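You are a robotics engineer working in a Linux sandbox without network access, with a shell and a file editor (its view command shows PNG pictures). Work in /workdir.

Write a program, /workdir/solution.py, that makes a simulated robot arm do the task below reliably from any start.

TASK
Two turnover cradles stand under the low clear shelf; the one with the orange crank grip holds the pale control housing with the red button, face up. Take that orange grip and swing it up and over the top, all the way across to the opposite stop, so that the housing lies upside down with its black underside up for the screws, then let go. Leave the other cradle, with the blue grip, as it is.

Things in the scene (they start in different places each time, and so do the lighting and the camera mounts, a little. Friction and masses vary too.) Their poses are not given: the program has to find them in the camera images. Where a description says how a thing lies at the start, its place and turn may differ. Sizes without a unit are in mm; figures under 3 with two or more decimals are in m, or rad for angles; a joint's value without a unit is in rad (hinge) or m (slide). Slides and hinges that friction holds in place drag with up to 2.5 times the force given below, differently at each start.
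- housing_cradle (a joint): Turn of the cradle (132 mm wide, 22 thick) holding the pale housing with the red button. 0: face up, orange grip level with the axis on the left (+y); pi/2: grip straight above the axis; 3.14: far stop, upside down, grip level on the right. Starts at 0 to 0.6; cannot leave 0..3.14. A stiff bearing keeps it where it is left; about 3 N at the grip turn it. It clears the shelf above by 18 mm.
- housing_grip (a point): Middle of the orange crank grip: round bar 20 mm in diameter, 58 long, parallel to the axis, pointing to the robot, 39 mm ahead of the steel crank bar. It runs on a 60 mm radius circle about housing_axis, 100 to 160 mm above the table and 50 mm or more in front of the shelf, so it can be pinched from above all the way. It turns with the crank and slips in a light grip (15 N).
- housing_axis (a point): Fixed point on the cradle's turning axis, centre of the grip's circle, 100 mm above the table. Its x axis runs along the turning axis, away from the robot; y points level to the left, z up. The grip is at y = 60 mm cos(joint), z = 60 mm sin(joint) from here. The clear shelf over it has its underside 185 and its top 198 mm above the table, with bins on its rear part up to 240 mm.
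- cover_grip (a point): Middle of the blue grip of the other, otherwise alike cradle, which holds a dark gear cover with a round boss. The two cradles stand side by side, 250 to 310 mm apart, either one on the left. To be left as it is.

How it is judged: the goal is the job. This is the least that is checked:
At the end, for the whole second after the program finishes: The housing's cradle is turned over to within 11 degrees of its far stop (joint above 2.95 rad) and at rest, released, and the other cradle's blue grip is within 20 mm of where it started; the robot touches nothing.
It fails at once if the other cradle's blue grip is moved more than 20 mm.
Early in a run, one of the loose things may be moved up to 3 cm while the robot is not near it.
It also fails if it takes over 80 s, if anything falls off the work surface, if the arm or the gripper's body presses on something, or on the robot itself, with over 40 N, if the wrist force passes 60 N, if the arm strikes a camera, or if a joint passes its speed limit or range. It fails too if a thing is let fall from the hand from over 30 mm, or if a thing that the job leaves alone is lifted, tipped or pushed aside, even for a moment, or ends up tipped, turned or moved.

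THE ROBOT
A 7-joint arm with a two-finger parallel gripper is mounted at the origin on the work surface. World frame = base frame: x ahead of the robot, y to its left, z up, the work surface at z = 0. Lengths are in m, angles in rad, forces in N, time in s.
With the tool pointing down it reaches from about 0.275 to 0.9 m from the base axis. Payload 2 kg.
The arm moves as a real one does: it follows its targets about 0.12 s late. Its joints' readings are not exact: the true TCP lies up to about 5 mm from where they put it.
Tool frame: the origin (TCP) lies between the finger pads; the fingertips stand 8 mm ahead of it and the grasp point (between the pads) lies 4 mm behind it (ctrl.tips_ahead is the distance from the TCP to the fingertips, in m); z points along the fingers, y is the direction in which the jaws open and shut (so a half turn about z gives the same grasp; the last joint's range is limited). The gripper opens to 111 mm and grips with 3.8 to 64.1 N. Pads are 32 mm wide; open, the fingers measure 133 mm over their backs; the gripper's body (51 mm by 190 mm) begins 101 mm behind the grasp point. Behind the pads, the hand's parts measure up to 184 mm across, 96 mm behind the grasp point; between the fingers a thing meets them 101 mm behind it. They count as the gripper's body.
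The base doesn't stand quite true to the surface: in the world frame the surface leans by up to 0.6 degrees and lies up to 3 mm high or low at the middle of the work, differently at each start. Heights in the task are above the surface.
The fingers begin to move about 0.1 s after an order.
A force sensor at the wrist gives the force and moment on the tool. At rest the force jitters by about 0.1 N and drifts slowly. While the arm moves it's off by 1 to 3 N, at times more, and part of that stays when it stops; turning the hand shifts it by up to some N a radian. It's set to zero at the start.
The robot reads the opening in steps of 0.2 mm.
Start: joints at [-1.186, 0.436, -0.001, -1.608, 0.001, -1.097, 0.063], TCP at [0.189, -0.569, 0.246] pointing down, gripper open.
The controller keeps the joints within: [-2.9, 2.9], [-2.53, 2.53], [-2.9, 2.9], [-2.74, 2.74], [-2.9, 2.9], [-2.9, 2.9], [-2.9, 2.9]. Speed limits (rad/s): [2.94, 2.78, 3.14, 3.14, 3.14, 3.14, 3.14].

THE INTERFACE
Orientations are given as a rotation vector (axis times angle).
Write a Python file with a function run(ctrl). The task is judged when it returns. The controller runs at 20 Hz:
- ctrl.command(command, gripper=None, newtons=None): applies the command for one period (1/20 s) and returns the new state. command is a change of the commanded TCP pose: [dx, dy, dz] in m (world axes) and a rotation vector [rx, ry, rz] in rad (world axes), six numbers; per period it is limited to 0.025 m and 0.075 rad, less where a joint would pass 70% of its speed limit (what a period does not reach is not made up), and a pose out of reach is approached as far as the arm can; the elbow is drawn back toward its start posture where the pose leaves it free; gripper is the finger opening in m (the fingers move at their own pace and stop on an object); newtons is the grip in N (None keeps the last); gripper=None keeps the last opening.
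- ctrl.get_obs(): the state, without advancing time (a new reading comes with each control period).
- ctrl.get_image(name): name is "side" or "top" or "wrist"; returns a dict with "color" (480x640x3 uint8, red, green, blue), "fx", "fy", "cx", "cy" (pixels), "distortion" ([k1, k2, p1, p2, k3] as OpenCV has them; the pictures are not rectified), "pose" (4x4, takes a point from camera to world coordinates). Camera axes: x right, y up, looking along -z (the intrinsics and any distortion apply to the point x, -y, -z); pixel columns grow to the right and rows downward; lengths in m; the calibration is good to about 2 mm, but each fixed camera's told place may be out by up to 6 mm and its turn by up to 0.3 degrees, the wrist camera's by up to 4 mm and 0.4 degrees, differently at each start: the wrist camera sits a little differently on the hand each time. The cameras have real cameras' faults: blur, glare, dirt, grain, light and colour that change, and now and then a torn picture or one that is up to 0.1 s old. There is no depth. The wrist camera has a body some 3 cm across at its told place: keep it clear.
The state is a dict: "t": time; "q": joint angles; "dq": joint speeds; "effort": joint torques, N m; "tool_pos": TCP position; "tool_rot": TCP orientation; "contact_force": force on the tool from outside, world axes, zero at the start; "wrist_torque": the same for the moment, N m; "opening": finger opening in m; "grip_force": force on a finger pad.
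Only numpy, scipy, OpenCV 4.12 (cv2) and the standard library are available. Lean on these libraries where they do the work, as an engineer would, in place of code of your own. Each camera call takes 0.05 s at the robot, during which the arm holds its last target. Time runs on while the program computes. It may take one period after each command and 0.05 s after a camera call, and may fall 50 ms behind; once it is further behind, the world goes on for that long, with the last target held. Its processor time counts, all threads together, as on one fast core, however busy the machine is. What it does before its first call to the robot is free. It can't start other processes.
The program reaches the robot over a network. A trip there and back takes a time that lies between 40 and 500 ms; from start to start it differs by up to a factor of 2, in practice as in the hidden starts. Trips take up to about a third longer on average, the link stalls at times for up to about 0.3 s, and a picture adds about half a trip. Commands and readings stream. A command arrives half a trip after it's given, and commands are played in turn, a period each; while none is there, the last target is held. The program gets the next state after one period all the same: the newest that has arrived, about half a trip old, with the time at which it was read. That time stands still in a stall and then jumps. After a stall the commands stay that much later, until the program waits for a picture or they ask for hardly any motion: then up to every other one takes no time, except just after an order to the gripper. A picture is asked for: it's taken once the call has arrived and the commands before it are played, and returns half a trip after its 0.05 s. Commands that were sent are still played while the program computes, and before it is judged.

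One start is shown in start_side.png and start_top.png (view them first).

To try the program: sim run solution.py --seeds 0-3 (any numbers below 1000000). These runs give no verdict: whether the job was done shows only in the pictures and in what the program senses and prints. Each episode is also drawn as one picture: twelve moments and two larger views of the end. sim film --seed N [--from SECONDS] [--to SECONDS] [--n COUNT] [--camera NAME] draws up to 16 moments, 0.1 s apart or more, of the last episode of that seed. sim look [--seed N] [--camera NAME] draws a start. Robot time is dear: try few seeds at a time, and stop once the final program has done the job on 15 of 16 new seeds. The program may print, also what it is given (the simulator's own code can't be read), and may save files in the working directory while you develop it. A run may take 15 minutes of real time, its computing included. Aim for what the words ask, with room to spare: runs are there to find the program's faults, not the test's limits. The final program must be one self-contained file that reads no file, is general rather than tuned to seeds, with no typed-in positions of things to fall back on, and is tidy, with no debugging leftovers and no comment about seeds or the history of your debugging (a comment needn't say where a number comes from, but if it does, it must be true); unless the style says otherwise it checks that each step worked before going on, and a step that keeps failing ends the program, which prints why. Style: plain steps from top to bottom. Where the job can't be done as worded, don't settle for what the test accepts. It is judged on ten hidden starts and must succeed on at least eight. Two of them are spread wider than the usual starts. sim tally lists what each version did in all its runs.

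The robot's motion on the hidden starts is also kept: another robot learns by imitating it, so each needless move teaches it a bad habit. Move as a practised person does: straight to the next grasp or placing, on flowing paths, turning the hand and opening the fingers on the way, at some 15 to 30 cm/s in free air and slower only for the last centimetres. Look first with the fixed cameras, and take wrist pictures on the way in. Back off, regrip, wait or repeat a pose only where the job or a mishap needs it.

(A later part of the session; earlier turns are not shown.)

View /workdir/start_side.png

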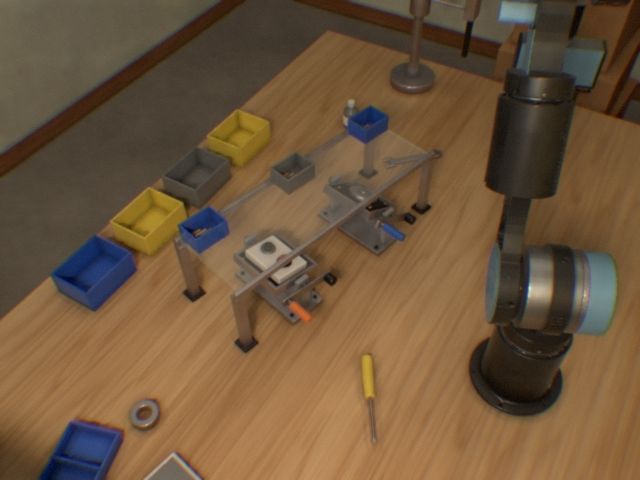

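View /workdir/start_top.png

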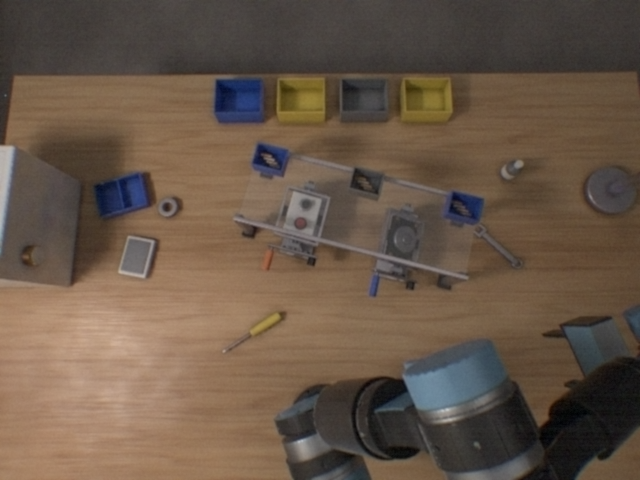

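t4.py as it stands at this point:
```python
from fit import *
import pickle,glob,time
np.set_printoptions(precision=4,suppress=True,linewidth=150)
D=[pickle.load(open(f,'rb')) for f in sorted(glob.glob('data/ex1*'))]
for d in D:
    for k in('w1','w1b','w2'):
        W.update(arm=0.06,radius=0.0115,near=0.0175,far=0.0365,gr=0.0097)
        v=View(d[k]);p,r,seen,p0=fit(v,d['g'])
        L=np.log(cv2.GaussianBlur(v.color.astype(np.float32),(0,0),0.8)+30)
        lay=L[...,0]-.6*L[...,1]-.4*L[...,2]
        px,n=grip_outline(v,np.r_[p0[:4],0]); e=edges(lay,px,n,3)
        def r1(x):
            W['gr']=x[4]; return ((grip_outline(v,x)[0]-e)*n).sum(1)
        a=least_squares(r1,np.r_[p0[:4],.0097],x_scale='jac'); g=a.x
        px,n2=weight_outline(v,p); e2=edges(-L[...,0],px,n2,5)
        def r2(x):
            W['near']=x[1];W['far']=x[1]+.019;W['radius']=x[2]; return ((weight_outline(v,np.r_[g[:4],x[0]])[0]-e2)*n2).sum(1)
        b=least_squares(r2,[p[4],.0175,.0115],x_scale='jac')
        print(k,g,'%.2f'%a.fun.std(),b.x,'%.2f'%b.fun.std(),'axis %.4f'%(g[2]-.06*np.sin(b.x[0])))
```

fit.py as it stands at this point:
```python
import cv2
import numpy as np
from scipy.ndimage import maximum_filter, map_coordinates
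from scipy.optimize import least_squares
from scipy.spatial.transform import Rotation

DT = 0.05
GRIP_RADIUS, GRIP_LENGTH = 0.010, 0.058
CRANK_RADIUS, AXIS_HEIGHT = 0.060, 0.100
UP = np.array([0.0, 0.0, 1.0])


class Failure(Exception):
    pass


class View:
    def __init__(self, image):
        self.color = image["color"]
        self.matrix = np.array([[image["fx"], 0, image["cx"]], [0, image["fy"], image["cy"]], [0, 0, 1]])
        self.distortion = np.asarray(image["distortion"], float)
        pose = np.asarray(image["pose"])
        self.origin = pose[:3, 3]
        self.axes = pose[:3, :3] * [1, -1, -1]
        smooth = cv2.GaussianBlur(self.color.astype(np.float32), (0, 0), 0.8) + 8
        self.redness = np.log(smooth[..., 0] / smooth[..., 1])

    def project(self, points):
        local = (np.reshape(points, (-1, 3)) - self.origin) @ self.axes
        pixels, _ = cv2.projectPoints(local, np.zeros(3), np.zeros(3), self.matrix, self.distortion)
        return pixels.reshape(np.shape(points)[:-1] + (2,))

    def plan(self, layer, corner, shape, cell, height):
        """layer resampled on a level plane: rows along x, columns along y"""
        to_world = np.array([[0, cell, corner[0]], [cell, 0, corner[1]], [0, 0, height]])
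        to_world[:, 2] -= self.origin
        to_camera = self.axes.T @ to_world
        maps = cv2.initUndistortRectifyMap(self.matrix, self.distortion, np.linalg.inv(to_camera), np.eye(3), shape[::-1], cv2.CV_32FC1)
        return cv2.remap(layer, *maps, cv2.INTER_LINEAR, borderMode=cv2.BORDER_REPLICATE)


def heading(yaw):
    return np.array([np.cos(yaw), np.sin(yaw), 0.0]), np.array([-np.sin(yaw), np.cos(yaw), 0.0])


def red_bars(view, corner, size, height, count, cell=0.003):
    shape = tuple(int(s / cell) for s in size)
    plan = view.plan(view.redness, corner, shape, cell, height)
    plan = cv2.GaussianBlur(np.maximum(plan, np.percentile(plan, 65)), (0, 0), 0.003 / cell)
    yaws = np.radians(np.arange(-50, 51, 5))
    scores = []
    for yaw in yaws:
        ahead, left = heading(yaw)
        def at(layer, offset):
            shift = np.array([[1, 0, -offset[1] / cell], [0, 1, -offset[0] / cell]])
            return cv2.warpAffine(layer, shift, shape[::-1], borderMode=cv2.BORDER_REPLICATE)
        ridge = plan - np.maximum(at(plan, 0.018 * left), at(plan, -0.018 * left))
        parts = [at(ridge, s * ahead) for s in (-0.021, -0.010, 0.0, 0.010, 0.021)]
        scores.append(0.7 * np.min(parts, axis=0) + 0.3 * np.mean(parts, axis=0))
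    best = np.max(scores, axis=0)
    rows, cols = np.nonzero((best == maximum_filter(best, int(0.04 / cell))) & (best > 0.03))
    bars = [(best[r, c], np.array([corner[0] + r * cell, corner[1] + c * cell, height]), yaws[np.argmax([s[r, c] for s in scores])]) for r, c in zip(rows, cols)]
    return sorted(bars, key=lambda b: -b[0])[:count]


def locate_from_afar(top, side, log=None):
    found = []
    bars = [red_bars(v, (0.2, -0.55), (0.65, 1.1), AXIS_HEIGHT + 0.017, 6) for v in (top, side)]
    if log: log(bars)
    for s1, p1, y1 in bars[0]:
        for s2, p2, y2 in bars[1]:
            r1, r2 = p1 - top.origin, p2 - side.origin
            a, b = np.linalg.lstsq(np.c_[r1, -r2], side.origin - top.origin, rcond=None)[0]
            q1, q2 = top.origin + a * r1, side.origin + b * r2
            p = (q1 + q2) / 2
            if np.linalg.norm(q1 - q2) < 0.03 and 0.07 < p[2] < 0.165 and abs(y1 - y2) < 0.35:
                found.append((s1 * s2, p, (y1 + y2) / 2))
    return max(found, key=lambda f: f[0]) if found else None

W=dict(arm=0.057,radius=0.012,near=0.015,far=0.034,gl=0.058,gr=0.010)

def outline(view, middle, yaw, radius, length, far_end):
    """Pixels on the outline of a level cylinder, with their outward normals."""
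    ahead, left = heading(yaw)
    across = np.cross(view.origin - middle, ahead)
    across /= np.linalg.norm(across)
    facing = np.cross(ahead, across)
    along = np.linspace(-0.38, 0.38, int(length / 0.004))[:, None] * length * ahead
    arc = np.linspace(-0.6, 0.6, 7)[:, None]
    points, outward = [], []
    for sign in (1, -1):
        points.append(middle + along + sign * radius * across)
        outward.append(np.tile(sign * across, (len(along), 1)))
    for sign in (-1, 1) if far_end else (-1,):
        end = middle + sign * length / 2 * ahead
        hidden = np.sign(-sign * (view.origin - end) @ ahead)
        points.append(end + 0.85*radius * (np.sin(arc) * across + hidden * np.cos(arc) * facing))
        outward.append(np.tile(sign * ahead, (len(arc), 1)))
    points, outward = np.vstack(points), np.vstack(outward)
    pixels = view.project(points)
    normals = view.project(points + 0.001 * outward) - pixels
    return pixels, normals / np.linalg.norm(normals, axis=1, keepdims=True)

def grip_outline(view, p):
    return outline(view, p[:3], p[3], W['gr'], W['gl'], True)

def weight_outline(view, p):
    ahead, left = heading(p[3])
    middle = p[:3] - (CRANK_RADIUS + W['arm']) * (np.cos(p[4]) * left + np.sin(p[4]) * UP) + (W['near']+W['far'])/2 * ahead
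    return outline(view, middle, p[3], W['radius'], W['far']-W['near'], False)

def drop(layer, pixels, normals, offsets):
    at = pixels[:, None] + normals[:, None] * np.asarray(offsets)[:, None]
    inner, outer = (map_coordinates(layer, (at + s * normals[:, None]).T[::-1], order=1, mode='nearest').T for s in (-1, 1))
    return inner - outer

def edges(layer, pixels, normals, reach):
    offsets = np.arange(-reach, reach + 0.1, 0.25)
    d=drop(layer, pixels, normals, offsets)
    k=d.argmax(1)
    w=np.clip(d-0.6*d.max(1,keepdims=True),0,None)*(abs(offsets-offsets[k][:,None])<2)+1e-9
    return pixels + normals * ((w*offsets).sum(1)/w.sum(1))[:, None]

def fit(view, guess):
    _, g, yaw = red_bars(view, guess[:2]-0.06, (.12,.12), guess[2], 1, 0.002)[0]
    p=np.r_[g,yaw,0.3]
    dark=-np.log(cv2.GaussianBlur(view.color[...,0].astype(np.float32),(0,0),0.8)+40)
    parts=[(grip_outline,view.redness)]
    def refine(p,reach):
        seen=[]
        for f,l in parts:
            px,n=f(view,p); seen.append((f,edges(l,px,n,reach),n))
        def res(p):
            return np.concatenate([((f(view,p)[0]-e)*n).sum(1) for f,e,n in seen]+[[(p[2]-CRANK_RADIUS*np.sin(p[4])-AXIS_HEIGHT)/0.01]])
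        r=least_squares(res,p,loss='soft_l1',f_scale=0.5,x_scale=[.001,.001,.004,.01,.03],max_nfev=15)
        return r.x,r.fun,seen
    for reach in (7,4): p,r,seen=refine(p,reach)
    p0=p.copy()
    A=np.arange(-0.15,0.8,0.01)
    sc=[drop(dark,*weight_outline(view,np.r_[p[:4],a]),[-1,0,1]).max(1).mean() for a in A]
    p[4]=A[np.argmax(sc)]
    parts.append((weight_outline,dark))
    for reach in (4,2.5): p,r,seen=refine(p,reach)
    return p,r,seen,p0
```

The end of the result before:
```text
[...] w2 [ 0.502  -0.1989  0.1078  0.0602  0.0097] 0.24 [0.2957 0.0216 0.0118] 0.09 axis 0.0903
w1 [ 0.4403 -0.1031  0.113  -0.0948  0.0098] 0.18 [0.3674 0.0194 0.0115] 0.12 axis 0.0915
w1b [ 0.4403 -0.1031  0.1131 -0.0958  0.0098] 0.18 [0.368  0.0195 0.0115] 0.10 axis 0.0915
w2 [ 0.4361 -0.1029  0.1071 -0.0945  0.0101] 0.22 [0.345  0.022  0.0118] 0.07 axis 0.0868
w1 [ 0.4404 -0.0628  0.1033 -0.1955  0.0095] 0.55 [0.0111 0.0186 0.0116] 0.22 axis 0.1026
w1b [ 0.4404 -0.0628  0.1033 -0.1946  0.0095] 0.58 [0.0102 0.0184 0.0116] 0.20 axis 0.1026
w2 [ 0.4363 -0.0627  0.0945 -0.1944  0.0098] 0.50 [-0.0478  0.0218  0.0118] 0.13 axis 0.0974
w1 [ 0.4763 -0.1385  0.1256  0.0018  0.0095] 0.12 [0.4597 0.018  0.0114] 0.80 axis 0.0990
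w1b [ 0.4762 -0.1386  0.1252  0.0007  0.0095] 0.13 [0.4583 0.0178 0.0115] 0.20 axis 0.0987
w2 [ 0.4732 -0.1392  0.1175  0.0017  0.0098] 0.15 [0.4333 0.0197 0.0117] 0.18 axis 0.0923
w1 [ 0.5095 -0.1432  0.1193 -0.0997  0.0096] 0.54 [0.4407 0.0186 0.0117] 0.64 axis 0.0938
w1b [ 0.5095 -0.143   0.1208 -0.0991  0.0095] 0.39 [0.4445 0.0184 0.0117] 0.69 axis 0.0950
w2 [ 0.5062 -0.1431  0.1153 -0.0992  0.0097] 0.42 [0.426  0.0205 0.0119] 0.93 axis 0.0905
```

```bash
cd /workdir; python3 - <<'E'
s=open('fit.py').read()
s=s.replace("""        hidden = np.sign(-sign * (view.origin - end) @ ahead)
        points.append(end + 0.85*radius * (np.sin(arc) * across + hidden * np.cos(arc) * facing))
""","""        points.append(end + (0.85*radius if sign<0 else 0.006) * (np.sin(arc) * across + np.cos(arc) * facing))
""")
open('fit.py','w').write(s)
E
python3 t4.py
```

```text
w1 [ 0.5063 -0.1985  0.1172  0.0604  0.0093] 0.11 [0.3363 0.0184 0.0115] 0.07 axis 0.0974
w1b [ 0.5062 -0.1986  0.1168  0.0599  0.0093] 0.13 [0.3349 0.0185 0.0115] 0.08 axis 0.0971
w2 [ 0.5061 -0.198   0.1182  0.0605  0.0093] 0.14 [0.3402 0.0184 0.0115] 0.09 axis 0.0982
w1 [ 0.442  -0.1026  0.1189 -0.0944  0.0096] 0.13 [0.3872 0.0181 0.0114] 0.12 axis 0.0963
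w1b [ 0.442  -0.1026  0.1189 -0.0957  0.0096] 0.13 [0.3877 0.0182 0.0114] 0.11 axis 0.0963
w2 [ 0.4416 -0.1018  0.1191 -0.0943  0.0097] 0.11 [0.3885 0.0182 0.0115] 0.06 axis 0.0964
w1 [ 0.4412 -0.0627  0.1067 -0.1956  0.0094] 0.52 [0.0334 0.0178 0.0116] 0.22 axis 0.1047
w1b [ 0.4412 -0.0627  0.1066 -0.1948  0.0094] 0.56 [0.0325 0.0177 0.0116] 0.20 axis 0.1047
w2 [ 0.4406 -0.0624  0.1043 -0.1951  0.0094] 0.44 [0.0208 0.018  0.0117] 0.13 axis 0.1031
w1 [ 0.4768 -0.1382  0.1278  0.002   0.0094] 0.11 [0.466  0.0176 0.0114] 0.80 axis 0.1008
w1b [ 0.4767 -0.1383  0.1274  0.001   0.0094] 0.11 [0.4647 0.0174 0.0114] 0.20 axis 0.1005
w2 [ 0.4761 -0.1381  0.1256  0.002   0.0095] 0.11 [0.4587 0.0176 0.0115] 0.18 axis 0.0991
w1 [ 0.5101 -0.143   0.1219 -0.0997  0.0095] 0.55 [0.4487 0.0181 0.0116] 0.64 axis 0.0959
w1b [ 0.5101 -0.1428  0.1233 -0.0992  0.0094] 0.39 [0.4524 0.0179 0.0116] 0.69 axis 0.0971
w2 [ 0.5094 -0.1424  0.1236 -0.0992  0.0094] 0.43 [0.4529 0.0182 0.0117] 0.93 axis 0.0974
```

```bash
cd /workdir; cat > solution.py <<'E'
"""Turn the housing's cradle over by its orange crank grip.

The fixed cameras find the grip, one wrist picture on the way in measures the
crank, and the hand, pointing down, carries the grip round its half circle in a
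pinch light enough for the grip to turn between the pads.
"""
from typing import NamedTuple

import cv2
import numpy as np
from scipy.ndimage import map_coordinates, maximum_filter
from scipy.optimize import least_squares
from scipy.spatial.transform import Rotation

PERIOD = 0.05
UP = np.array([0.0, 0.0, 1.0])

# The crank. Distances along its axis count from the grip's middle, away from the robot.
AXIS_HEIGHT = 0.100
CRANK_RADIUS = 0.060
GRIP_DIAMETER = 0.020
GRIP_LENGTH = 0.058
# As measured in wrist pictures; the black counterweight sits opposite the grip.
GRIP_SEEN_RADIUS = 0.0095
STEM_RADIUS = 0.006
WEIGHT_RADIUS = 0.0115
WEIGHT_SPAN = (0.018, 0.035)

# The hand.
LOOK_HEIGHT = 0.230     # fingertips stay above the shelf
LOOK_BACK = 0.025       # keeps the shelf's edge from hiding the crank
HOLD_BACK = 0.008       # keeps the gripper's body away from the shelf
HOLD_DEPTH = 0.018      # from the fingertips to the grip's middle
OPENING = 0.055
PINCH_FORCE = 15.0
FORCE_LIMIT = 42.0
TRIES = 3


class Failure(Exception):
    """A step that did not work."""


def heading(yaw):
    """The level unit vectors ahead and to the left."""
    return np.array([np.cos(yaw), np.sin(yaw), 0.0]), np.array([-np.sin(yaw), np.cos(yaw), 0.0])


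class Crank(NamedTuple):
    grip: np.ndarray
    yaw: float
    angle: float

    def grip_at(self, angle):
        _, left = heading(self.yaw)
        return self.grip + CRANK_RADIUS * ((np.cos(angle) - np.cos(self.angle)) * left
                                           + (np.sin(angle) - np.sin(self.angle)) * UP)


# ---------------------------------------------------------------- seeing

class View:
    """A calibrated picture, with layers in which the grip and the counterweight stand out."""

    def __init__(self, image):
        self.matrix = np.array([[image["fx"], 0, image["cx"]], [0, image["fy"], image["cy"]], [0, 0, 1]])
        self.distortion = np.asarray(image["distortion"], float)
        pose = np.asarray(image["pose"])
        self.origin = pose[:3, 3]
        self.axes = pose[:3, :3] * [1, -1, -1]
        smooth = cv2.GaussianBlur(image["color"].astype(np.float32), (0, 0), 0.8)
        red, green, blue = cv2.split(cv2.log(smooth + 12))
        self.redness = red - green
        self.orangeness = red - 0.6 * green - 0.4 * blue
        self.darkness = -np.log(smooth[..., 0] + 40)

    def project(self, points):
        local = (points - self.origin) @ self.axes
        pixels, _ = cv2.projectPoints(local, np.zeros(3), np.zeros(3), self.matrix, self.distortion)
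        return pixels[:, 0]

    def plan(self, corner, shape, cell):
        """The redness on the level plane through corner: rows along x, columns along y."""
        to_world = np.column_stack([[0, cell, 0], [cell, 0, 0], corner - self.origin])
        to_plan = np.linalg.inv(self.axes.T @ to_world)
        maps = cv2.initUndistortRectifyMap(self.matrix, self.distortion, to_plan, np.eye(3),
                                           shape[::-1], cv2.CV_32FC1)
        return cv2.remap(self.redness, *maps, cv2.INTER_LINEAR, borderMode=cv2.BORDER_REPLICATE)


def red_bars(view, middle, size, cell):
    """Grip-sized bars redder than the table, in a level rectangle: (score, place, yaw), best first."""
    corner = middle - np.array([size[0], size[1], 0]) / 2
    shape = (int(size[0] / cell), int(size[1] / cell))
    plan = view.plan(corner, shape, cell)
    plan = cv2.GaussianBlur(np.maximum(plan, np.percentile(plan, 65)), (0, 0), 0.003 / cell)

    def shifted(layer, offset):
        shift = np.array([[1, 0, -offset[1] / cell], [0, 1, -offset[0] / cell]])
        return cv2.warpAffine(layer, shift, shape[::-1], borderMode=cv2.BORDER_REPLICATE)

    yaws = np.radians(np.arange(-50, 51, 5))
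    scores = np.empty((len(yaws),) + shape, np.float32)
    for i, yaw in enumerate(yaws):
        ahead, left = heading(yaw)
        ridge = plan - np.maximum(shifted(plan, 0.018 * left), shifted(plan, -0.018 * left))
        parts = np.array([shifted(ridge, s * ahead) for s in np.linspace(-0.021, 0.021, 5)])
        scores[i] = 0.7 * parts.min(axis=0) + 0.3 * parts.mean(axis=0)
    best = scores.max(axis=0)
    peaks = np.argwhere((best == maximum_filter(best, int(0.04 / cell))) & (best > 0.02))
    bars = [(best[r, c], corner + [r * cell, c * cell, 0], yaws[scores[:, r, c].argmax()]) for r, c in peaks]
    return sorted(bars, key=lambda bar: -bar[0])


def triangulate_grip(top, side):
    """The rough place and yaw of the bar on which both fixed cameras agree."""
    reach_middle, reach_size = np.array([0.525, 0.0, AXIS_HEIGHT + 0.017]), (0.65, 1.2)
    top_bars, side_bars = (red_bars(view, reach_middle, reach_size, 0.003)[:12] for view in (top, side))
    matches = []
    for top_score, top_place, top_yaw in top_bars:
        for side_score, side_place, side_yaw in side_bars:
            rays = np.column_stack([top_place - top.origin, side.origin - side_place])
            lengths = np.linalg.lstsq(rays, side.origin - top.origin, rcond=None)[0]
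            gap = side.origin - top.origin - rays @ lengths
            place = top.origin + lengths[0] * rays[:, 0] + gap / 2
            if np.linalg.norm(gap) < 0.035 and 0.07 < place[2] < 0.17 and abs(top_yaw - side_yaw) < 0.4:
                matches.append((top_score * side_score, place, (top_yaw + side_yaw) / 2))
    if not matches:
        raise Failure("the fixed cameras do not show the orange grip")
    return max(matches, key=lambda match: match[0])[1:]


def outline(view, middle, ahead, radius, length, ends):
    """Points on the outline of a level cylinder, and the outward direction at each.

    ends lists (-1 for the near end or 1 for the far end, radius of the rim seen there).
    """
    facing = view.origin - middle
    facing -= (facing @ ahead) * ahead
    facing /= np.linalg.norm(facing)
    across = np.cross(facing, ahead)
    along = np.linspace(-0.38, 0.38, int(length / 0.003))[:, None] * length * ahead
    arc = np.linspace(-0.6, 0.6, 7)[:, None]
    rim = np.sin(arc) * across + np.cos(arc) * facing
    parts = [(along + sign * radius * across, sign * across) for sign in (-1, 1)]
    parts += [(sign * length / 2 * ahead + size * rim, sign * ahead) for sign, size in ends]
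    return (middle + np.vstack([points for points, _ in parts]),
            np.vstack([np.tile(outward, (len(points), 1)) for points, outward in parts]))


def grip_outline(view, crank):
    ahead, _ = heading(crank.yaw)
    ends = [(-1, 0.85 * GRIP_SEEN_RADIUS), (1, STEM_RADIUS)]
    return outline(view, crank.grip, ahead, GRIP_SEEN_RADIUS, GRIP_LENGTH, ends)


def weight_outline(view, crank):
    ahead, _ = heading(crank.yaw)
    near, far = WEIGHT_SPAN
    middle = crank.grip_at(crank.angle + np.pi) + (near + far) / 2 * ahead
    return outline(view, middle, ahead, WEIGHT_RADIUS, far - near, [(-1, 0.85 * WEIGHT_RADIUS)])


def find_edges(view, layer, points, outward, reach):
    """Where layer falls most steeply within reach pixels of each point: (pixel, normal, fall)."""
    pixels = view.project(points)
    normals = view.project(points + 0.001 * outward) - pixels
    normals /= np.linalg.norm(normals, axis=1, keepdims=True)
    offsets = np.arange(-reach - 1, reach + 1.1, 0.25)
    samples = pixels[:, None] + offsets[:, None] * normals[:, None]
    profiles = map_coordinates(layer, samples.T[::-1], order=1, mode="nearest").T
    falls, offsets = profiles[:, :-8] - profiles[:, 8:], offsets[4:-4]
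    steepest = falls.max(axis=1)
    near_peak = abs(offsets - offsets[falls.argmax(axis=1), None]) < 2
    weights = np.clip(falls - 0.6 * steepest[:, None], 1e-9, None) * near_peak
    return pixels + normals * (weights @ offsets / weights.sum(axis=1))[:, None], normals, steepest


def fit_outlines(view, crank, parts, reach):
    """Move the crank onto the edges near its parts. Also gives the share of each outline that fits."""
    seen = [(shape, *find_edges(view, layer, *shape(view, crank), reach)) for shape, layer in parts]

    def misses(crank):
        return [((view.project(shape(view, crank)[0]) - edges) * normals).sum(axis=1)
                for shape, edges, normals, _ in seen]

    def residuals(x):
        trial = Crank(x[:3], x[3], x[4])
        return np.concatenate(misses(trial) + [[(trial.grip_at(0)[2] - AXIS_HEIGHT) / 0.01]])

    x = least_squares(residuals, np.hstack(crank), loss="soft_l1", f_scale=0.7, x_scale="jac",
                      ftol=1e-3, max_nfev=12).x
    crank = Crank(x[:3], x[3], x[4])
    return crank, [np.mean((abs(miss) < 1.2) & (part[3] > 0.03)) for miss, part in zip(misses(crank), seen)]


def measure_crank(view, expected, angles):
    """The crank in a wrist picture, with its grip near expected and its angle among angles."""
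    bars = red_bars(view, expected, (0.16, 0.16), 0.002)
    if not bars:
        raise Failure("the wrist camera does not show the orange grip")
    _, grip, yaw = bars[0]
    crank = Crank(grip, yaw, np.mean(angles))
    parts = [(grip_outline, view.orangeness)]
    for reach in (7, 3):
        crank, _ = fit_outlines(view, crank, parts, reach)

    def weight_contrast(angle):
        return find_edges(view, view.darkness, *weight_outline(view, crank._replace(angle=angle)), 2)[2].mean()

    crank = crank._replace(angle=max(angles, key=weight_contrast))
    parts.append((weight_outline, view.darkness))
    for reach in (4, 2):
        crank, shares = fit_outlines(view, crank, parts, reach)
    if min(shares) < 0.5 or abs(crank.grip_at(0)[2] - AXIS_HEIGHT) > 0.018:
        raise Failure("the crank's outline does not fit the wrist picture")
    return crank
E
cp solution.py percep.py
cat > t5.py <<'E'
from percep import *
import pickle,glob,time
np.set_printoptions(precision=4,suppress=True,linewidth=150)
for f in sorted(glob.glob('data/ex1*')):
    d=pickle.load(open(f,'rb'));t=time.process_time()
    g,y=triangulate_grip(View(d['top']),View(d['side']));print(g,y,time.process_time()-t)
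    for k in('w1','w1b','w2'):
        t=time.process_time();c=measure_crank(View(d[k]),g,np.arange(-.1,.75,.02));print('   ',np.hstack(c),c.grip_at(np.pi),time.process_time()-t)
E
python3 t5.py
```

```text
[ 0.5057 -0.1958  0.1262] -0.04363323129985824 0.6152174989999999
    [ 0.5061 -0.1986  0.116   0.0643  0.3303] [ 0.5136 -0.3151  0.0966] 0.14799538400000012
    [ 0.506  -0.1986  0.1159  0.0645  0.3293] [ 0.5136 -0.3151  0.0965] 0.14422569600000035
    [ 0.5059 -0.1981  0.1173  0.0647  0.335 ] [ 0.5135 -0.3145  0.0975] 0.15972592299999988
[ 0.4512 -0.0947  0.1196] -0.04363323129985824 0.2787986240000002
    [ 0.4422 -0.1025  0.1196 -0.0939  0.3895] [ 0.4313 -0.2175  0.0968] 0.15517430700000023
    [ 0.4422 -0.1026  0.1197 -0.0947  0.3899] [ 0.4313 -0.2175  0.0969] 0.14912857199999996
    [ 0.4419 -0.1016  0.1203 -0.0948  0.3928] [ 0.431  -0.2166  0.0973] 0.15898635400000005
[ 0.4394 -0.0591  0.097 ] -0.21816615649929116 0.28438533099999974
    [ 0.441  -0.0628  0.1043 -0.1963  0.0179] [ 0.4176 -0.1805  0.1032] 0.16817407699999976
    [ 0.441  -0.0628  0.104  -0.1967  0.0158] [ 0.4176 -0.1805  0.103 ] 0.1448556209999996
    [ 0.4403 -0.0625  0.1032 -0.1938  0.0117] [ 0.4172 -0.1803  0.1025] 0.1560645730000001
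[ 0.4688 -0.1262  0.141 ] 0.0 0.26617591900000015
    [ 0.4767 -0.1383  0.127  -0.0046  0.4653] [ 0.4762 -0.2519  0.1001] 0.1586835020000006
    [ 0.4766 -0.1384  0.1269 -0.0042  0.4648] [ 0.4762 -0.252   0.1   ] 0.1671809720000006
    [ 0.4761 -0.1381  0.1256 -0.0018  0.4598] [ 0.4759 -0.2519  0.099 ] 0.1505526770000003
[ 0.5039 -0.1357  0.128 ] -0.04363323129985824 0.24753237499999958
    [ 0.5101 -0.1428  0.1232 -0.1024  0.4528] [ 0.4985 -0.2562  0.097 ] 0.13045523900000067
    [ 0.5101 -0.1428  0.1235 -0.1034  0.4535] [ 0.4983 -0.2561  0.0972] 0.15271708900000025
    [ 0.5094 -0.1423  0.1243 -0.1025  0.4552] [ 0.4978 -0.2556  0.0979] 0.1644133529999996
```

```bash
cd /workdir; cat > motion.py <<'E'


# ---------------------------------------------------------------- moving

def strides(length, speed, ramp=0.5, end_speed=0.0):
    """Share of a path covered after each period: ease in, cruise, ease out to end_speed."""
    count = int(np.ceil(max(length / speed + ramp, 2 * ramp) / PERIOD))
    time = (np.arange(count) + 0.5) * PERIOD
    rise, fall = (np.sin(np.pi / 2 * np.minimum(t / ramp, 1)) ** 2 for t in (time, time[::-1]))
    pace = rise * (fall + (1 - fall) * end_speed / speed)
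    return np.cumsum(pace) / pace.sum()


class Arm:
    """Keeps track of the commanded pose and streams paths to the controller."""

    def __init__(self, ctrl):
        self.ctrl = ctrl
        self.state = ctrl.get_obs()
        self.place = np.array(self.state["tool_pos"])
        self.turn = Rotation.from_rotvec(self.state["tool_rot"])

    def step(self, place, turn=None, opening=None):
        """One period toward a pose."""
        turn = self.turn if turn is None else turn
        change = np.r_[place - self.place, (turn * self.turn.inv()).as_rotvec()]
        self.state = self.ctrl.command(change, gripper=opening, newtons=PINCH_FORCE)
        self.place, self.turn = place, turn

    def glide(self, goal, yaw, speed, via=None, ramp=0.5):
        """Move to goal, open and pointing down, on a line or on a curve that leans toward via."""
        start, start_turn = self.place, self.turn
        via = (start + goal) / 2 if via is None else via
        twist = (Rotation.from_euler("xz", [np.pi, yaw]) * start_turn.inv()).as_rotvec()
        length = np.linalg.norm(via - start) + np.linalg.norm(goal - via)
        for s in strides(max(length, speed * np.linalg.norm(twist)), speed, ramp):
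            place = (1 - s) ** 2 * start + 2 * s * (1 - s) * via + s ** 2 * goal
            self.step(place, Rotation.from_rotvec(s * twist) * start_turn, OPENING)

def run(ctrl):
    arm = Arm(ctrl)
    grip, yaw = triangulate_grip(View(ctrl.get_image("top")), View(ctrl.get_image("side")))
    ahead, left = heading(yaw)
    look = grip - LOOK_BACK * ahead; look[2] = LOOK_HEIGHT
    arm.glide(look, yaw, 0.28, ramp=0.7)
    crank = measure_crank(View(ctrl.get_image("wrist")), grip, np.arange(-0.1, 0.75, 0.02))
    print(grip,yaw,crank)
    ahead, left = heading(crank.yaw)
    offset = -HOLD_BACK * ahead - (HOLD_DEPTH - ctrl.tips_ahead) * UP
    hold = crank.grip + offset
    arm.glide(hold, crank.yaw, 0.18, via=hold + 0.07 * UP)
    for i in range(30): arm.step(arm.place, opening=0.0)
    s=arm.state
    err=(s['tool_pos']-hold)@left+np.sign(s['contact_force']@left)*max(0,s['opening']-0.02)/2
    for u in strides(0.003,0.02,0.15): arm.step(hold+u*err*left)
    offset+=err*left
    for i in range(15): arm.step(arm.place)
    for u in strides(CRANK_RADIUS*(np.pi-crank.angle),0.10,0.6,0.02):
        arm.step(crank.grip_at(crank.angle+u*(np.pi-crank.angle))+offset)
    for i in range(14): arm.step(arm.place-0.001*UP)
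    for i in range(10): arm.step(arm.place)
    for i in range(12): arm.step(arm.place,opening=OPENING)
    look=crank.grip_at(np.pi)-LOOK_BACK*ahead;look[2]=LOOK_HEIGHT
    arm.glide(look,crank.yaw,0.2,via=arm.place+0.07*UP)
    end=measure_crank(View(ctrl.get_image("wrist")), crank.grip_at(np.pi), np.arange(2.3, 3.3, 0.02))
    print(end,crank.grip_at(np.pi))
E
cat > wrap.py <<'E'

_run = run
def run(ctrl):
    import pickle, time
    rec = {'steps': [], 'images': []}
    class Spy:
        tips_ahead = ctrl.tips_ahead
        def get_obs(self):
            return ctrl.get_obs()
        def get_image(self, n):
            im = ctrl.get_image(n); rec['images'].append((n, len(rec['steps']), im)); return im
        def command(self, c, gripper=None, newtons=None):
            s = ctrl.command(c, gripper=gripper, newtons=newtons); rec['steps'].append((np.array(c), gripper, s)); return s
    rec['start'] = ctrl.get_obs()
    try:
        _run(Spy())
    finally:
        name = f'data/run_{time.time_ns()}.pkl'
        pickle.dump(rec, open(name, 'wb')); print(name)
E
cat > plot.py <<'E'
import pickle,sys,numpy as np
from scipy.spatial.transform import Rotation
np.set_printoptions(precision=1,suppress=True,linewidth=170)
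r=pickle.load(open(sys.argv[1],'rb')); S=r['steps']
cmd=r['start']['tool_pos']+np.cumsum([s[0][:3] for s in S],0)
k=[i for i,s in enumerate(S) if s[1]==0.0][0]
A=Rotation.from_rotvec(S[k+8][2]['tool_rot']).as_matrix()*[1,-1,-1]
for i in range(k-2,len(S),int(sys.argv[2]) if len(sys.argv)>2 else 1):
    s=S[i][2]; print(i,'%.2f'%s['t'],S[i][1],'cmd',(cmd[i]-cmd[k])@A*1e3,'pos',(s['tool_pos']-cmd[k])@A*1e3,'F',s['contact_force']@A,'op %.1f gf %.1f'%(s['opening']*1e3,s['grip_force']))
E
cat percep.py motion.py wrap.py > ex2.py; sim run ex2.py --seeds 0-1; for f in $(ls data/run*|tail -2); do python3 plot.py $f 2; done
```

```text
seed 0: ran (17.05 s, 0.42 s of it while the program computed)
  peaks (forces smoothed over 0.04 s; joint_speed as a share of its limit): {'wrist_N': 44.26, 'joint_speed': 0.17}
  printed:
    [ 0.43938855 -0.05909322  0.09704587] -0.21816615649929116 Crank(grip=array([ 0.44120425, -0.06249837,  0.10351864]), yaw=np.float64(-0.1957555873483193), angle=np.float64(0.014803752705174393))
    Crank(grip=array([ 0.41828754, -0.1817327 ,  0.10054781]), yaw=np.float64(-0.18532949983872346), angle=np.float64(3.182476032409213)) [ 0.4178646  -0.18020004  0.10263045]
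    data/run_1799217520336321022.pkl
seed 1: ran (15.54 s, 0.4 s of it while the program computed)
  peaks (forces smoothed over 0.04 s; joint_speed as a share of its limit): {'wrist_N': 34.99, 'joint_speed': 0.16}
  printed:
    [ 0.46878652 -0.1262352   0.14099752] 0.0 Crank(grip=array([ 0.47662297, -0.13837392,  0.12592999]), yaw=np.float64(-0.003550590510561636), angle=np.float64(0.4617731943993597))
    Crank(grip=array([ 0.47686811, -0.25267107,  0.09553957]), yaw=np.float64(0.005154453642419451), angle=np.float64(3.211616153628638)) [ 0.47621922 -0.25208904  0.09919781]
    data/run_1799217520185124225.pkl
seed 0 drawn, picture: /workdir/pics/film_9_0.png
seed 1 drawn, picture: /workdir/pics/film_9_1.png
2 run
73 5.45 0.055 cmd [-0.   0.   0.1] pos [-2.6  1.6 46.3] F [ 0.7  0.5 -0.5] op 54.9 gf 0.0
75 5.56 0.0 cmd [0. 0. 0.] pos [-1.2  0.9 29.5] F [1.1 0.6 0.2] op 54.9 gf 0.0
77 5.66 0.0 cmd [0. 0. 0.] pos [-0.   0.4 16.2] F [ 0.6  0.7 -0.2] op 54.9 gf 0.0
79 5.75 0.0 cmd [0. 0. 0.] pos [-0.3  0.2  6. ] F [ 0.5  1.5 -0.8] op 54.9 gf 0.0
81 5.85 0.0 cmd [0. 0. 0.] pos [-0.7 -0.1  0.4] F [ 0.1  0.6 -0.6] op 54.9 gf 0.0
83 5.96 0.0 cmd [0. 0. 0.] pos [-0.6 -0.  -0.3] F [ 0.1  0.9 -0. ] op 54.9 gf 0.0
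85 6.06 0.0 cmd [0. 0. 0.] pos [-0.7  0.   0.1] F [0.1 0.6 0. ] op 39.2 gf 0.0
87 6.17 0.0 cmd [0. 0. 0.] pos [-0.4 -2.1  0.8] F [ 1.2  0.2 -6.5] op 19.9 gf 15.4
89 6.24 0.0 cmd [0. 0. 0.] pos [-0.4 -2.   0.9] F [  0.4  -5.8 -10.5] op 19.9 gf 15.0
91 6.37 0.0 cmd [0. 0. 0.] pos [-0.4 -2.   0.9] F [  0.2  -6.6 -10. ] op 19.9 gf 15.0
93 6.47 0.0 cmd [0. 0. 0.] pos [-0.4 -2.   0.9] F [-0.2 -6.  -9.1] op 19.9 gf 15.0
95 6.57 0.0 cmd [0. 0. 0.] pos [-0.4 -2.   0.9] F [-0.3 -6.  -9. ] op 19.9 gf 15.0
97 6.66 0.0 cmd [0. 0. 0.] pos [-0.4 -2.   0.9] F [-0.5 -6.1 -8.9] op 19.9 gf 15.0
99 6.75 0.0 cmd [0. 0. 0.] pos [-0.4 -2.   0.9] F [-0.3 -5.9 -8.9] op 19.9 gf 15.0
101 6.87 0.0 cmd [0. 0. 0.] pos [-0.4 -2.   0.9] F [-0.4 -6.1 -9. ] op 19.9 gf 15.0
103 6.96 0.0 cmd [0. 0. 0.] pos [-0.4 -2.   0.9] F [-0.5 -5.9 -8.8] op 19.9 gf 15.0
105 7.02 None cmd [-0. -0. -0.] pos [-0.4 -2.   0.9] F [-0.3 -6.  -8.7] op 19.9 gf 15.0
107 7.16 None cmd [-0. -1. -0.] pos [-0.4 -2.   0.9] F [-0.4 -6.1 -9.1] op 19.9 gf 15.0
109 7.27 None cmd [-0. -2. -0.] pos [-0.4 -2.   0.9] F [-0.4 -6.1 -8.8] op 19.9 gf 15.0
111 7.36 None cmd [-0. -2. -0.] pos [-0.4 -2.   0.9] F [-0.6 -6.2 -8.7] op 19.9 gf 15.0
113 7.46 None cmd [-0. -2. -0.] pos [-0.4 -2.   0.9] F [-0.4 -6.2 -8.6] op 19.9 gf 15.0
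115 7.53 None cmd [-0. -2. -0.] pos [-0.4 -2.   0.9] F [-0.5 -5.  -8.8] op 19.9 gf 15.0
117 7.64 None cmd [-0. -2. -0.] pos [-0.4 -2.1  0.9] F [-0.7 -1.7 -6.2] op 19.9 gf 15.0
119 7.73 None cmd [-0. -2. -0.] pos [-0.5 -2.1  0.8] F [-1.5  0.1 -2.6] op 19.9 gf 15.0
121 7.83 None cmd [-0. -2. -0.] pos [-0.5 -2.1  0.8] F [-2.5  0.2  0.1] op 19.9 gf 15.0
123 7.96 None cmd [-0. -2. -0.] pos [-0.5 -2.1  0.8] F [-3.4  0.1  2.1] op 19.9 gf 15.0
125 8.06 None cmd [-0. -2. -0.] pos [-0.5 -2.1  0.7] F [-4.   0.6  3.4] op 19.9 gf 15.0
127 8.15 None cmd [-0.  -2.1  0.2] pos [-0.5 -2.   0.6] F [-4.1  0.8  4.3] op 19.9 gf 15.0
129 8.25 None cmd [-0.  -2.8  1.4] pos [-0.5 -2.   0.5] F [-4.5  0.9  4.8] op 19.9 gf 15.0
131 8.35 None cmd [-0.  -4.5  4.5] pos [-0.5 -2.   0.5] F [-4.9  1.2  5.5] op 19.9 gf 15.0
133 8.44 None cmd [-0.  -7.8  9.4] pos [-0.5 -2.   0.5] F [-5.   1.5  5.7] op 19.9 gf 15.0
135 8.55 None cmd [ -0.  -13.   15.4] pos [-0.5 -2.   0.5] F [-4.7  1.5  5. ] op 19.9 gf 15.0
137 8.66 None cmd [ -0.  -20.   21.4] pos [-0.5 -2.   0.6] F [-3.5  1.1 -3.4] op 19.9 gf 15.0
139 8.76 None cmd [ -0.1 -27.9  26.4] pos [-0.5 -2.4  1.4] F [-2.   2.2 -7.1] op 19.9 gf 15.0
141 8.86 None cmd [ -0.1 -36.6  30.1] pos [-0.5 -3.9  4.5] F [-2.2  2.9 -6.4] op 19.9 gf 15.0
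143 8.96 None cmd [ -0.1 -45.7  32.4] pos [-0.4 -7.3 10.5] F [-3.2  7.3 -4.2] op 19.9 gf 15.0
145 9.06 None cmd [ -0.1 -55.   33.3] pos [ -0.4 -12.2  17.5] F [-3.  11.5  0.6] op 19.9 gf 15.0
147 9.14 None cmd [ -0.1 -64.4  32.6] pos [ -0.3 -17.   22.8] F [-4.5 17.4  8.4] op 19.9 gf 15.0
149 9.24 None cmd [ -0.1 -73.5  30.6] pos [ -0.3 -23.   28.2] F [-6.1 25.5 21.9] op 19.9 gf 15.0
151 9.32 None cmd [ -0.1 -82.3  27.1] pos [  0.  -28.8  31.5] F [-7.6 18.4 16.1] op 19.9 gf 15.0
153 9.46 None cmd [ -0.1 -90.3  22.3] pos [  0.9 -45.3  35.3] F [-4.  10.7  7.4] op 19.9 gf 15.0
155 9.56 None cmd [ -0.1 -97.6  16.3] pos [  1.3 -55.8  36. ] F [-2.6  9.4  7.1] op 19.9 gf 15.0
157 9.66 None cmd [  -0.1 -103.8    9.2] pos [  1.6 -65.7  34.9] F [-1.5  7.7  6.1] op 19.9 gf 15.0
159 9.75 None cmd [  -0.1 -108.8    1.3] pos [  1.8 -74.3  32.8] F [-1.1  7.7  6.3] op 19.9 gf 15.0
161 9.83 None cmd [  -0.1 -112.3   -6.8] pos [  1.9 -81.7  29.7] F [-0.3  7.1  5.6] op 19.9 gf 15.0
163 9.95 None cmd [  -0.1 -114.4  -14. ] pos [  2.1 -91.1  23.9] F [-0.3  7.   4.9] op 19.9 gf 15.0
165 10.03 None cmd [  -0.1 -115.3  -19.6] pos [  2.1 -97.1  18.8] F [0.2 6.9 5.3] op 19.9 gf 15.0
167 10.16 None cmd [  -0.1 -115.6  -23.4] pos [   2.2 -104.8    9.7] F [0.2 7.  5.9] op 19.9 gf 15.0
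169 10.24 None cmd [  -0.1 -115.7  -25.8] pos [   2.2 -108.9    3.1] F [-0.6  7.5  6.1] op 19.9 gf 15.0
171 10.36 None cmd [  -0.  -115.7  -27.7] pos [   2.3 -112.9   -6.1] F [-0.1  8.   6.1] op 19.9 gf 15.0
173 10.44 None cmd [  -0.  -115.7  -29.7] pos [   2.3 -114.4  -11.9] F [-0.1  8.2  6.9] op 19.9 gf 15.0
175 10.54 None cmd [  -0.  -115.7  -31.7] pos [   2.3 -115.3  -17.3] F [-1.   7.   6.1] op 19.9 gf 15.0
177 10.65 None cmd [  -0.  -115.7  -33.7] pos [   2.3 -115.7  -21.1] F [-1.6  5.5  6.7] op 19.9 gf 15.0
179 10.77 None cmd [  -0.  -115.7  -35.7] pos [   2.3 -115.8  -23.6] F [-1.7  6.   6.7] op 19.9 gf 15.0
181 10.87 None cmd [  -0.  -115.7  -37.7] pos [   2.3 -115.9  -25.4] F [-1.8  6.7  7. ] op 19.7 gf 15.0
183 10.94 None cmd [  -0.  -115.7  -39.7] pos [   2.3 -116.   -26.8] F [-1.4  7.1  7.4] op 19.7 gf 15.0
185 11.06 None cmd [  -0.  -115.7  -40.7] pos [   2.3 -116.   -28.9] F [-1.3 10.1 21.6] op 19.7 gf 15.0
187 11.17 None cmd [  -0.  -115.7  -40.7] pos [   2.5 -116.   -30.4] F [-2.2 10.2 18. ] op 19.3 gf 13.7
189 11.24 None cmd [  -0.  -115.7  -40.7] pos [   2.6 -116.   -31.8] F [-2.7 11.2 22.4] op 19.1 gf 14.8
191 11.35 None cmd [  -0.  -115.7  -40.7] pos [   2.9 -116.   -33.8] F [-2.3 11.7 23.3] op 19.1 gf 15.0
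193 11.46 None cmd [  -0.  -115.7  -40.7] pos [   3.1 -116.   -35.8] F [-2.  11.4 23.5] op 19.1 gf 15.0
195 11.54 0.055 cmd [  -0.  -115.7  -40.7] pos [   3.2 -116.   -36.5] F [-1.8 11.4 23.5] op 19.1 gf 15.0
197 11.66 0.055 cmd [  -0.  -115.7  -40.7] pos [   3.2 -116.   -36.5] F [-1.5 11.1 22.6] op 19.1 gf 15.0
199 11.76 0.055 cmd [  -0.  -115.7  -40.7] pos [   3.2 -116.   -36.5] F [-1.3 11.1 21.3] op 19.1 gf 15.0
201 11.86 0.055 cmd [  -0.  -115.7  -40.7] pos [   3.2 -116.   -36.5] F [-1.3 10.8 20.2] op 19.1 gf 15.0
203 11.92 0.055 cmd [  -0.  -115.7  -40.7] pos [   3.2 -116.   -36.5] F [-1.5 10.8 19.6] op 19.1 gf 15.0
205 12.06 0.055 cmd [  -0.  -115.7  -40.7] pos [   3.9 -117.5  -37.2] F [0.6 0.3 0.6] op 34.8 gf 0.0
207 12.16 0.055 cmd [  -0.  -115.7  -40.7] pos [   2.5 -117.5  -38.4] F [0.6 0.7 0. ] op 52.1 gf 0.0
209 12.26 0.055 cmd [  -0.  -115.7  -38.9] pos [   1.3 -117.   -39.4] F [0.2 1.1 0.2] op 54.7 gf 0.0
211 12.36 0.055 cmd [  -0.1 -115.7  -32.8] pos [   0.7 -116.7  -39.9] F [0.4 0.8 0.2] op 54.9 gf 0.0
213 12.44 0.055 cmd [  -0.4 -115.7  -21.1] pos [   0.4 -116.5  -40. ] F [0.4 0.5 0.5] op 54.9 gf 0.0
215 12.56 0.055 cmd [  -1.2 -115.6   -4.8] pos [   0.2 -116.3  -40.1] F [0.4 0.7 0.3] op 54.9 gf 0.0
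217 12.66 0.055 cmd [  -2.5 -115.5   13.8] pos [  -0.3 -116.   -40.1] F [0.2 0.7 0.6] op 54.9 gf 0.0
219 12.74 0.055 cmd [  -4.4 -115.2   33. ] pos [  -1.6 -115.3  -39.1] F [-0.1  0.4 -0. ] op 54.9 gf 0.0
221 12.87 0.055 cmd [  -6.8 -114.9   52.5] pos [  -2.2 -115.   -30.1] F [ 0.6  0.7 -1.2] op 54.9 gf 0.0
223 12.96 0.055 cmd [  -9.8 -114.6   72.5] pos [  -1.7 -115.1  -16.7] F [0.9 1.2 0.2] op 54.9 gf 0.0
225 13.02 0.055 cmd [ -12.9 -114.2   90.9] pos [  -1.6 -115.2   -6.3] F [-0.   0.1 -0.1] op 54.9 gf 0.0
227 13.16 0.055 cmd [ -15.4 -113.9  104.5] pos [  -3.  -115.2   21. ] F [-0.3  0.9  0.2] op 54.9 gf 0.0
229 13.25 0.055 cmd [ -16.8 -113.8  111.9] pos [  -4.8 -115.    38.9] F [1.4 1.6 0.3] op 54.9 gf 0.0
231 13.36 0.055 cmd [ -17.3 -113.7  114. ] pos [  -7.6 -114.6   60.2] F [ 0.6  0.7 -0.1] op 54.9 gf 0.0
79 6.44 0.055 cmd [-0.  -0.   0.1] pos [-4.7  1.  69.3] F [-1.1 -0.2 -0.5] op 54.9 gf 0.0
81 6.53 0.0 cmd [0. 0. 0.] pos [-2.8  0.6 53.5] F [-1.3 -1.1  0.2] op 54.9 gf 0.0
83 6.63 0.0 cmd [0. 0. 0.] pos [-1.2  0.4 36.4] F [-0.8 -0.2 -0.1] op 54.9 gf 0.0
85 6.71 0.0 cmd [0. 0. 0.] pos [-0.7  0.2 24.2] F [-0.  -0.1  0.1] op 54.9 gf 0.0
87 6.84 0.0 cmd [0. 0. 0.] pos [-1.   0.   7.5] F [-0.6 -0.3 -0.7] op 54.9 gf 0.0
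89 6.94 0.0 cmd [0. 0. 0.] pos [-0.7 -0.3  1.7] F [-0.8 -0.2 -0.3] op 54.9 gf 0.0
91 7.05 0.0 cmd [0. 0. 0.] pos [-0.3 -0.5  0.5] F [-0.7 -0.5 -0.1] op 54.9 gf 0.0
93 7.15 0.0 cmd [0. 0. 0.] pos [-0.5 -0.6  0.8] F [-1.1 -0.3 -0.1] op 47.0 gf 0.0
95 7.24 0.0 cmd [0. 0. 0.] pos [ 0.1 -0.5  1.3] F [-0.5  0.1 -0.3] op 23.5 gf 0.0
97 7.35 0.0 cmd [0. 0. 0.] pos [0.1 0.7 1.3] F [-1.9  6.5  1.1] op 19.7 gf 15.0
99 7.45 0.0 cmd [0. 0. 0.] pos [0.1 0.7 1.3] F [-3.6  5.5  4.5] op 19.7 gf 15.0
101 7.54 0.0 cmd [0. 0. 0.] pos [0.1 0.7 1.3] F [-3.6  5.9  4. ] op 19.7 gf 15.0
103 7.63 0.0 cmd [0. 0. 0.] pos [0.1 0.7 1.3] F [-3.5  5.3  3.9] op 19.7 gf 15.0
105 7.75 0.0 cmd [0. 0. 0.] pos [0.1 0.7 1.3] F [-3.6  5.4  3.6] op 19.7 gf 15.0
107 7.86 0.0 cmd [0. 0. 0.] pos [0.1 0.7 1.3] F [-3.6  5.3  3.7] op 19.7 gf 15.0
109 7.94 0.0 cmd [0. 0. 0.] pos [0.1 0.7 1.3] F [-3.5  5.5  3.8] op 19.7 gf 15.0
111 8.02 None cmd [0. 0. 0.] pos [0.1 0.7 1.3] F [-3.5  5.3  4. ] op 19.7 gf 15.0
113 8.14 None cmd [0.  0.3 0. ] pos [0.1 0.7 1.3] F [-3.4  5.3  3.7] op 19.7 gf 15.0
115 8.24 None cmd [0.  0.6 0. ] pos [0.1 0.7 1.3] F [-3.5  5.4  3.8] op 19.7 gf 15.0
117 8.35 None cmd [0.  0.7 0. ] pos [0.1 0.6 1.3] F [-3.5  5.2  3.9] op 19.7 gf 15.0
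119 8.45 None cmd [0.  0.7 0. ] pos [0.1 0.6 1.3] F [-3.4  5.5  3.9] op 19.7 gf 15.0
121 8.56 None cmd [0.  0.7 0. ] pos [0.1 0.6 1.3] F [-3.3  5.4  3.8] op 19.7 gf 15.0
123 8.65 None cmd [0.  0.7 0. ] pos [0.1 0.6 1.3] F [-3.3  4.9  3.5] op 19.7 gf 15.0
125 8.73 None cmd [0.  0.7 0. ] pos [0.1 0.6 1.3] F [-3.   4.2  3.4] op 19.7 gf 15.0
127 8.84 None cmd [0.  0.7 0. ] pos [0.1 0.6 1.3] F [-3.2  3.3  3.7] op 19.7 gf 15.0
129 8.96 None cmd [0.  0.7 0. ] pos [0.1 0.6 1.1] F [-3.5  4.1  5.1] op 19.7 gf 15.0
131 9.05 None cmd [0.  0.7 0. ] pos [0.1 0.6 1. ] F [-3.9  4.   5.7] op 19.7 gf 15.0
133 9.16 None cmd [-0.   0.7  0.2] pos [0.1 0.6 1. ] F [-3.8  4.2  5.5] op 19.7 gf 15.0
135 9.25 None cmd [-0.   0.6  1.6] pos [0.1 0.6 1.1] F [-3.9  4.2  5.5] op 19.7 gf 15.0
137 9.35 None cmd [-0.   0.4  5.2] pos [0.1 0.6 1. ] F [-3.7  4.1  5.3] op 19.7 gf 15.0
139 9.45 None cmd [-0.  -0.6 11.1] pos [0.1 0.6 1. ] F [-3.8  4.1  5.3] op 19.7 gf 15.0
141 9.54 None cmd [-0.1 -2.7 19. ] pos [0.1 0.6 1. ] F [-3.8  4.1  5.3] op 19.7 gf 15.0
143 9.60 None cmd [-0.1 -6.5 27.5] pos [0.1 0.6 1. ] F [-3.8  4.1  5.4] op 19.7 gf 15.0
145 9.70 None cmd [ -0.1 -11.7  35.6] pos [0.1 0.6 1.1] F [-3.6  3.9  4.5] op 19.7 gf 15.0
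147 9.85 None cmd [ -0.1 -18.1  42.7] pos [0.  0.6 1.5] F [-0.6  4.  -6. ] op 19.7 gf 15.0
149 9.93 None cmd [ -0.2 -25.5  48.7] pos [0.  0.5 2.9] F [-0.4  4.9 -7.8] op 19.7 gf 15.0
151 10.04 None cmd [ -0.2 -33.9  53.4] pos [0.  0.1 8.3] F [-0.7  6.6 -7.4] op 19.7 gf 15.0
153 10.14 None cmd [ -0.2 -42.8  56.8] pos [ 0.  -1.1 15.7] F [-0.5  6.7 -7.3] op 19.7 gf 15.0
155 10.26 None cmd [ -0.2 -52.2  58.6] pos [ 0.  -3.9 25.8] F [-2.1  9.3 -5. ] op 19.7 gf 15.0
157 10.36 None cmd [ -0.2 -61.7  59. ] pos [ 0.  -7.5 34.2] F [-2.7 14.2 -0.2] op 19.7 gf 15.0
159 10.46 None cmd [ -0.2 -71.2  57.9] pos [  0.  -11.9  41.9] F [-4.7 22.4  6.7] op 19.9 gf 15.0
161 10.53 None cmd [ -0.2 -80.4  55.2] pos [  0.  -15.6  46.9] F [-6.6 28.4 15.3] op 19.9 gf 15.0
163 10.65 None cmd [ -0.2 -89.1  51.2] pos [  0.1 -23.5  53.6] F [-7.8 29.4 21.9] op 24.1 gf 15.0
165 10.75 None cmd [ -0.2 -97.   45.8] pos [  0.2 -32.3  57.7] F [-8.9 28.9 26.1] op 33.0 gf 15.0
167 10.82 None cmd [  -0.2 -103.9   39.2] pos [  0.2 -38.5  59.6] F [-9.  28.7 28.3] op 41.0 gf 15.0
169 10.95 None cmd [  -0.2 -109.7   31.6] pos [  0.3 -51.2  61.4] F [-8.6 29.1 31.2] op 60.9 gf 15.0
171 11.06 None cmd [  -0.2 -114.2   23.4] pos [  1.  -61.8  61.3] F [-4.1 26.7 25.6] op 71.0 gf 13.4
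173 11.11 None cmd [  -0.1 -117.1   15.4] pos [  2.3 -68.5  60.4] F [-1.7  9.9  9.1] op 42.8 gf 4.9
175 11.25 None cmd [  -0.1 -118.5    8.9] pos [  2.6 -85.7  55.3] F [-0.1  7.1  7.6] op 19.7 gf 15.0
177 11.32 None cmd [  -0.1 -119.1    4.2] pos [  2.6 -91.2  52. ] F [-0.8  6.4  7.3] op 19.7 gf 15.0
179 11.43 None cmd [  -0.1 -119.3    1.1] pos [   2.7 -100.    45.1] F [-0.1  6.6  6.5] op 19.7 gf 15.0
181 11.54 None cmd [  -0.1 -119.3   -1. ] pos [   2.7 -106.9   37.2] F [0.2 6.4 6.7] op 19.7 gf 15.0
183 11.65 None cmd [  -0.1 -119.3   -3. ] pos [   2.8 -112.7   28.5] F [0.7 7.  7.8] op 19.7 gf 15.0
185 11.74 None cmd [  -0.1 -119.3   -5. ] pos [   2.7 -116.3   21. ] F [1.3 6.8 7. ] op 19.9 gf 15.0
187 11.82 None cmd [  -0.1 -119.3   -7. ] pos [   2.7 -118.    15.4] F [1.  7.2 7.2] op 19.9 gf 15.0
189 11.95 None cmd [  -0.1 -119.3   -9. ] pos [   2.7 -119.4    7.8] F [1.9 6.5 7.5] op 19.7 gf 15.0
191 12.06 None cmd [  -0.1 -119.3  -11. ] pos [   2.8 -119.8    4.2] F [0.9 6.2 7.8] op 19.7 gf 15.0
193 12.12 None cmd [  -0.1 -119.3  -13. ] pos [   2.8 -119.9    2.8] F [0.9 5.5 8.3] op 19.7 gf 15.0
195 12.25 None cmd [  -0.1 -119.3  -15. ] pos [   2.8 -120.1    0.4] F [0.1 4.8 8.4] op 19.7 gf 15.0
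197 12.35 None cmd [  -0.1 -119.3  -15. ] pos [   2.8 -120.1   -1.6] F [0.2 4.7 8.5] op 19.7 gf 15.0
199 12.43 None cmd [  -0.1 -119.3  -15. ] pos [   2.8 -120.2   -3.2] F [-0.1  4.8  8.6] op 19.7 gf 15.0
201 12.55 None cmd [  -0.1 -119.3  -15. ] pos [   2.8 -120.2   -5.1] F [-2.   6.8 25.9] op 19.7 gf 15.0
203 12.64 None cmd [  -0.1 -119.3  -15. ] pos [   2.9 -120.2   -6.6] F [-2.1  6.5 20.5] op 19.3 gf 13.4
205 12.76 None cmd [  -0.1 -119.3  -15. ] pos [   3.  -120.2   -8.9] F [-2.4  7.6 26.3] op 18.9 gf 15.0
207 12.85 0.055 cmd [  -0.1 -119.3  -15. ] pos [   3.1 -120.2  -10.5] F [-2.2  7.3 26.3] op 18.9 gf 15.0
209 12.93 0.055 cmd [  -0.1 -119.3  -15. ] pos [   3.2 -120.1  -11.3] F [-2.2  6.8 26.3] op 18.9 gf 15.0
211 13.02 0.055 cmd [  -0.1 -119.3  -15. ] pos [   3.2 -120.1  -11.4] F [-2.   6.1 26.5] op 18.9 gf 15.0
213 13.16 0.055 cmd [  -0.1 -119.3  -15. ] pos [   3.2 -120.1  -11.4] F [-2.3  4.9 26.7] op 18.9 gf 15.0
215 13.23 0.055 cmd [  -0.1 -119.3  -15. ] pos [   3.2 -120.1  -11.4] F [-2.1  5.  26.6] op 18.9 gf 15.0
217 13.36 0.055 cmd [  -0.1 -119.3  -15. ] pos [   3.  -120.2  -11.7] F [-1.7 -0.4 -0.8] op 21.1 gf 0.0
219 13.46 0.055 cmd [  -0.1 -119.3  -14.4] pos [   1.7 -120.5  -12.7] F [-1.3 -0.2  0.1] op 43.6 gf 0.0
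221 13.49 0.055 cmd [  -0.1 -119.3  -10.8] pos [   1.3 -120.5  -13. ] F [-1.4 -0.3 -0.1] op 49.4 gf 0.0
223 13.63 0.055 cmd [  -0.2 -119.3   -1.9] pos [   0.6 -120.3  -13.9] F [-0.8 -0.3  0. ] op 54.7 gf 0.0
225 13.74 0.055 cmd [  -0.8 -119.4   12.2] pos [   0.4 -120.1  -14.1] F [-0.5 -0.4  0. ] op 54.9 gf 0.0
227 13.85 0.055 cmd [  -1.8 -119.4   29.9] pos [   0.2 -120.1  -14.1] F [-0.6 -0.3  0. ] op 54.9 gf 0.0
229 13.95 0.055 cmd [  -3.5 -119.5   48.4] pos [   0.2 -120.   -14.1] F [-1.  -0.2  0.1] op 54.9 gf 0.0
231 14.04 0.055 cmd [  -5.7 -119.6   67.4] pos [  -0.  -119.9  -14.1] F [-0.6 -0.  -0.1] op 54.9 gf 0.0
233 14.12 0.055 cmd [  -8.4 -119.7   86.6] pos [  -1.4 -119.6  -12.9] F [-0.7 -0.4 -0.5] op 54.9 gf 0.0
235 14.20 0.055 cmd [ -11.5 -119.8  105.7] pos [  -2.  -119.3   -8. ] F [-0.9 -0.  -1. ] op 54.9 gf 0.0
237 14.33 0.055 cmd [ -14.4 -119.9  121.4] pos [  -1.5 -119.6    9.4] F [-0.6 -0.3 -0.3] op 54.9 gf 0.0
239 14.42 0.055 cmd [ -16.5 -120.   131.5] pos [  -1.5 -119.7   23.7] F [-0.4 -0.2  0.1] op 54.9 gf 0.0
241 14.54 0.055 cmd [ -17.4 -120.1  135.7] pos [  -2.9 -119.6   44.8] F [-0.7 -0.5 -0.6] op 54.9 gf 0.0
243 14.63 0.055 cmd [ -17.5 -120.1  136.4] pos [  -4.8 -119.7   61.7] F [-0.5 -0.6 -0.6] op 54.9 gf 0.0
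```

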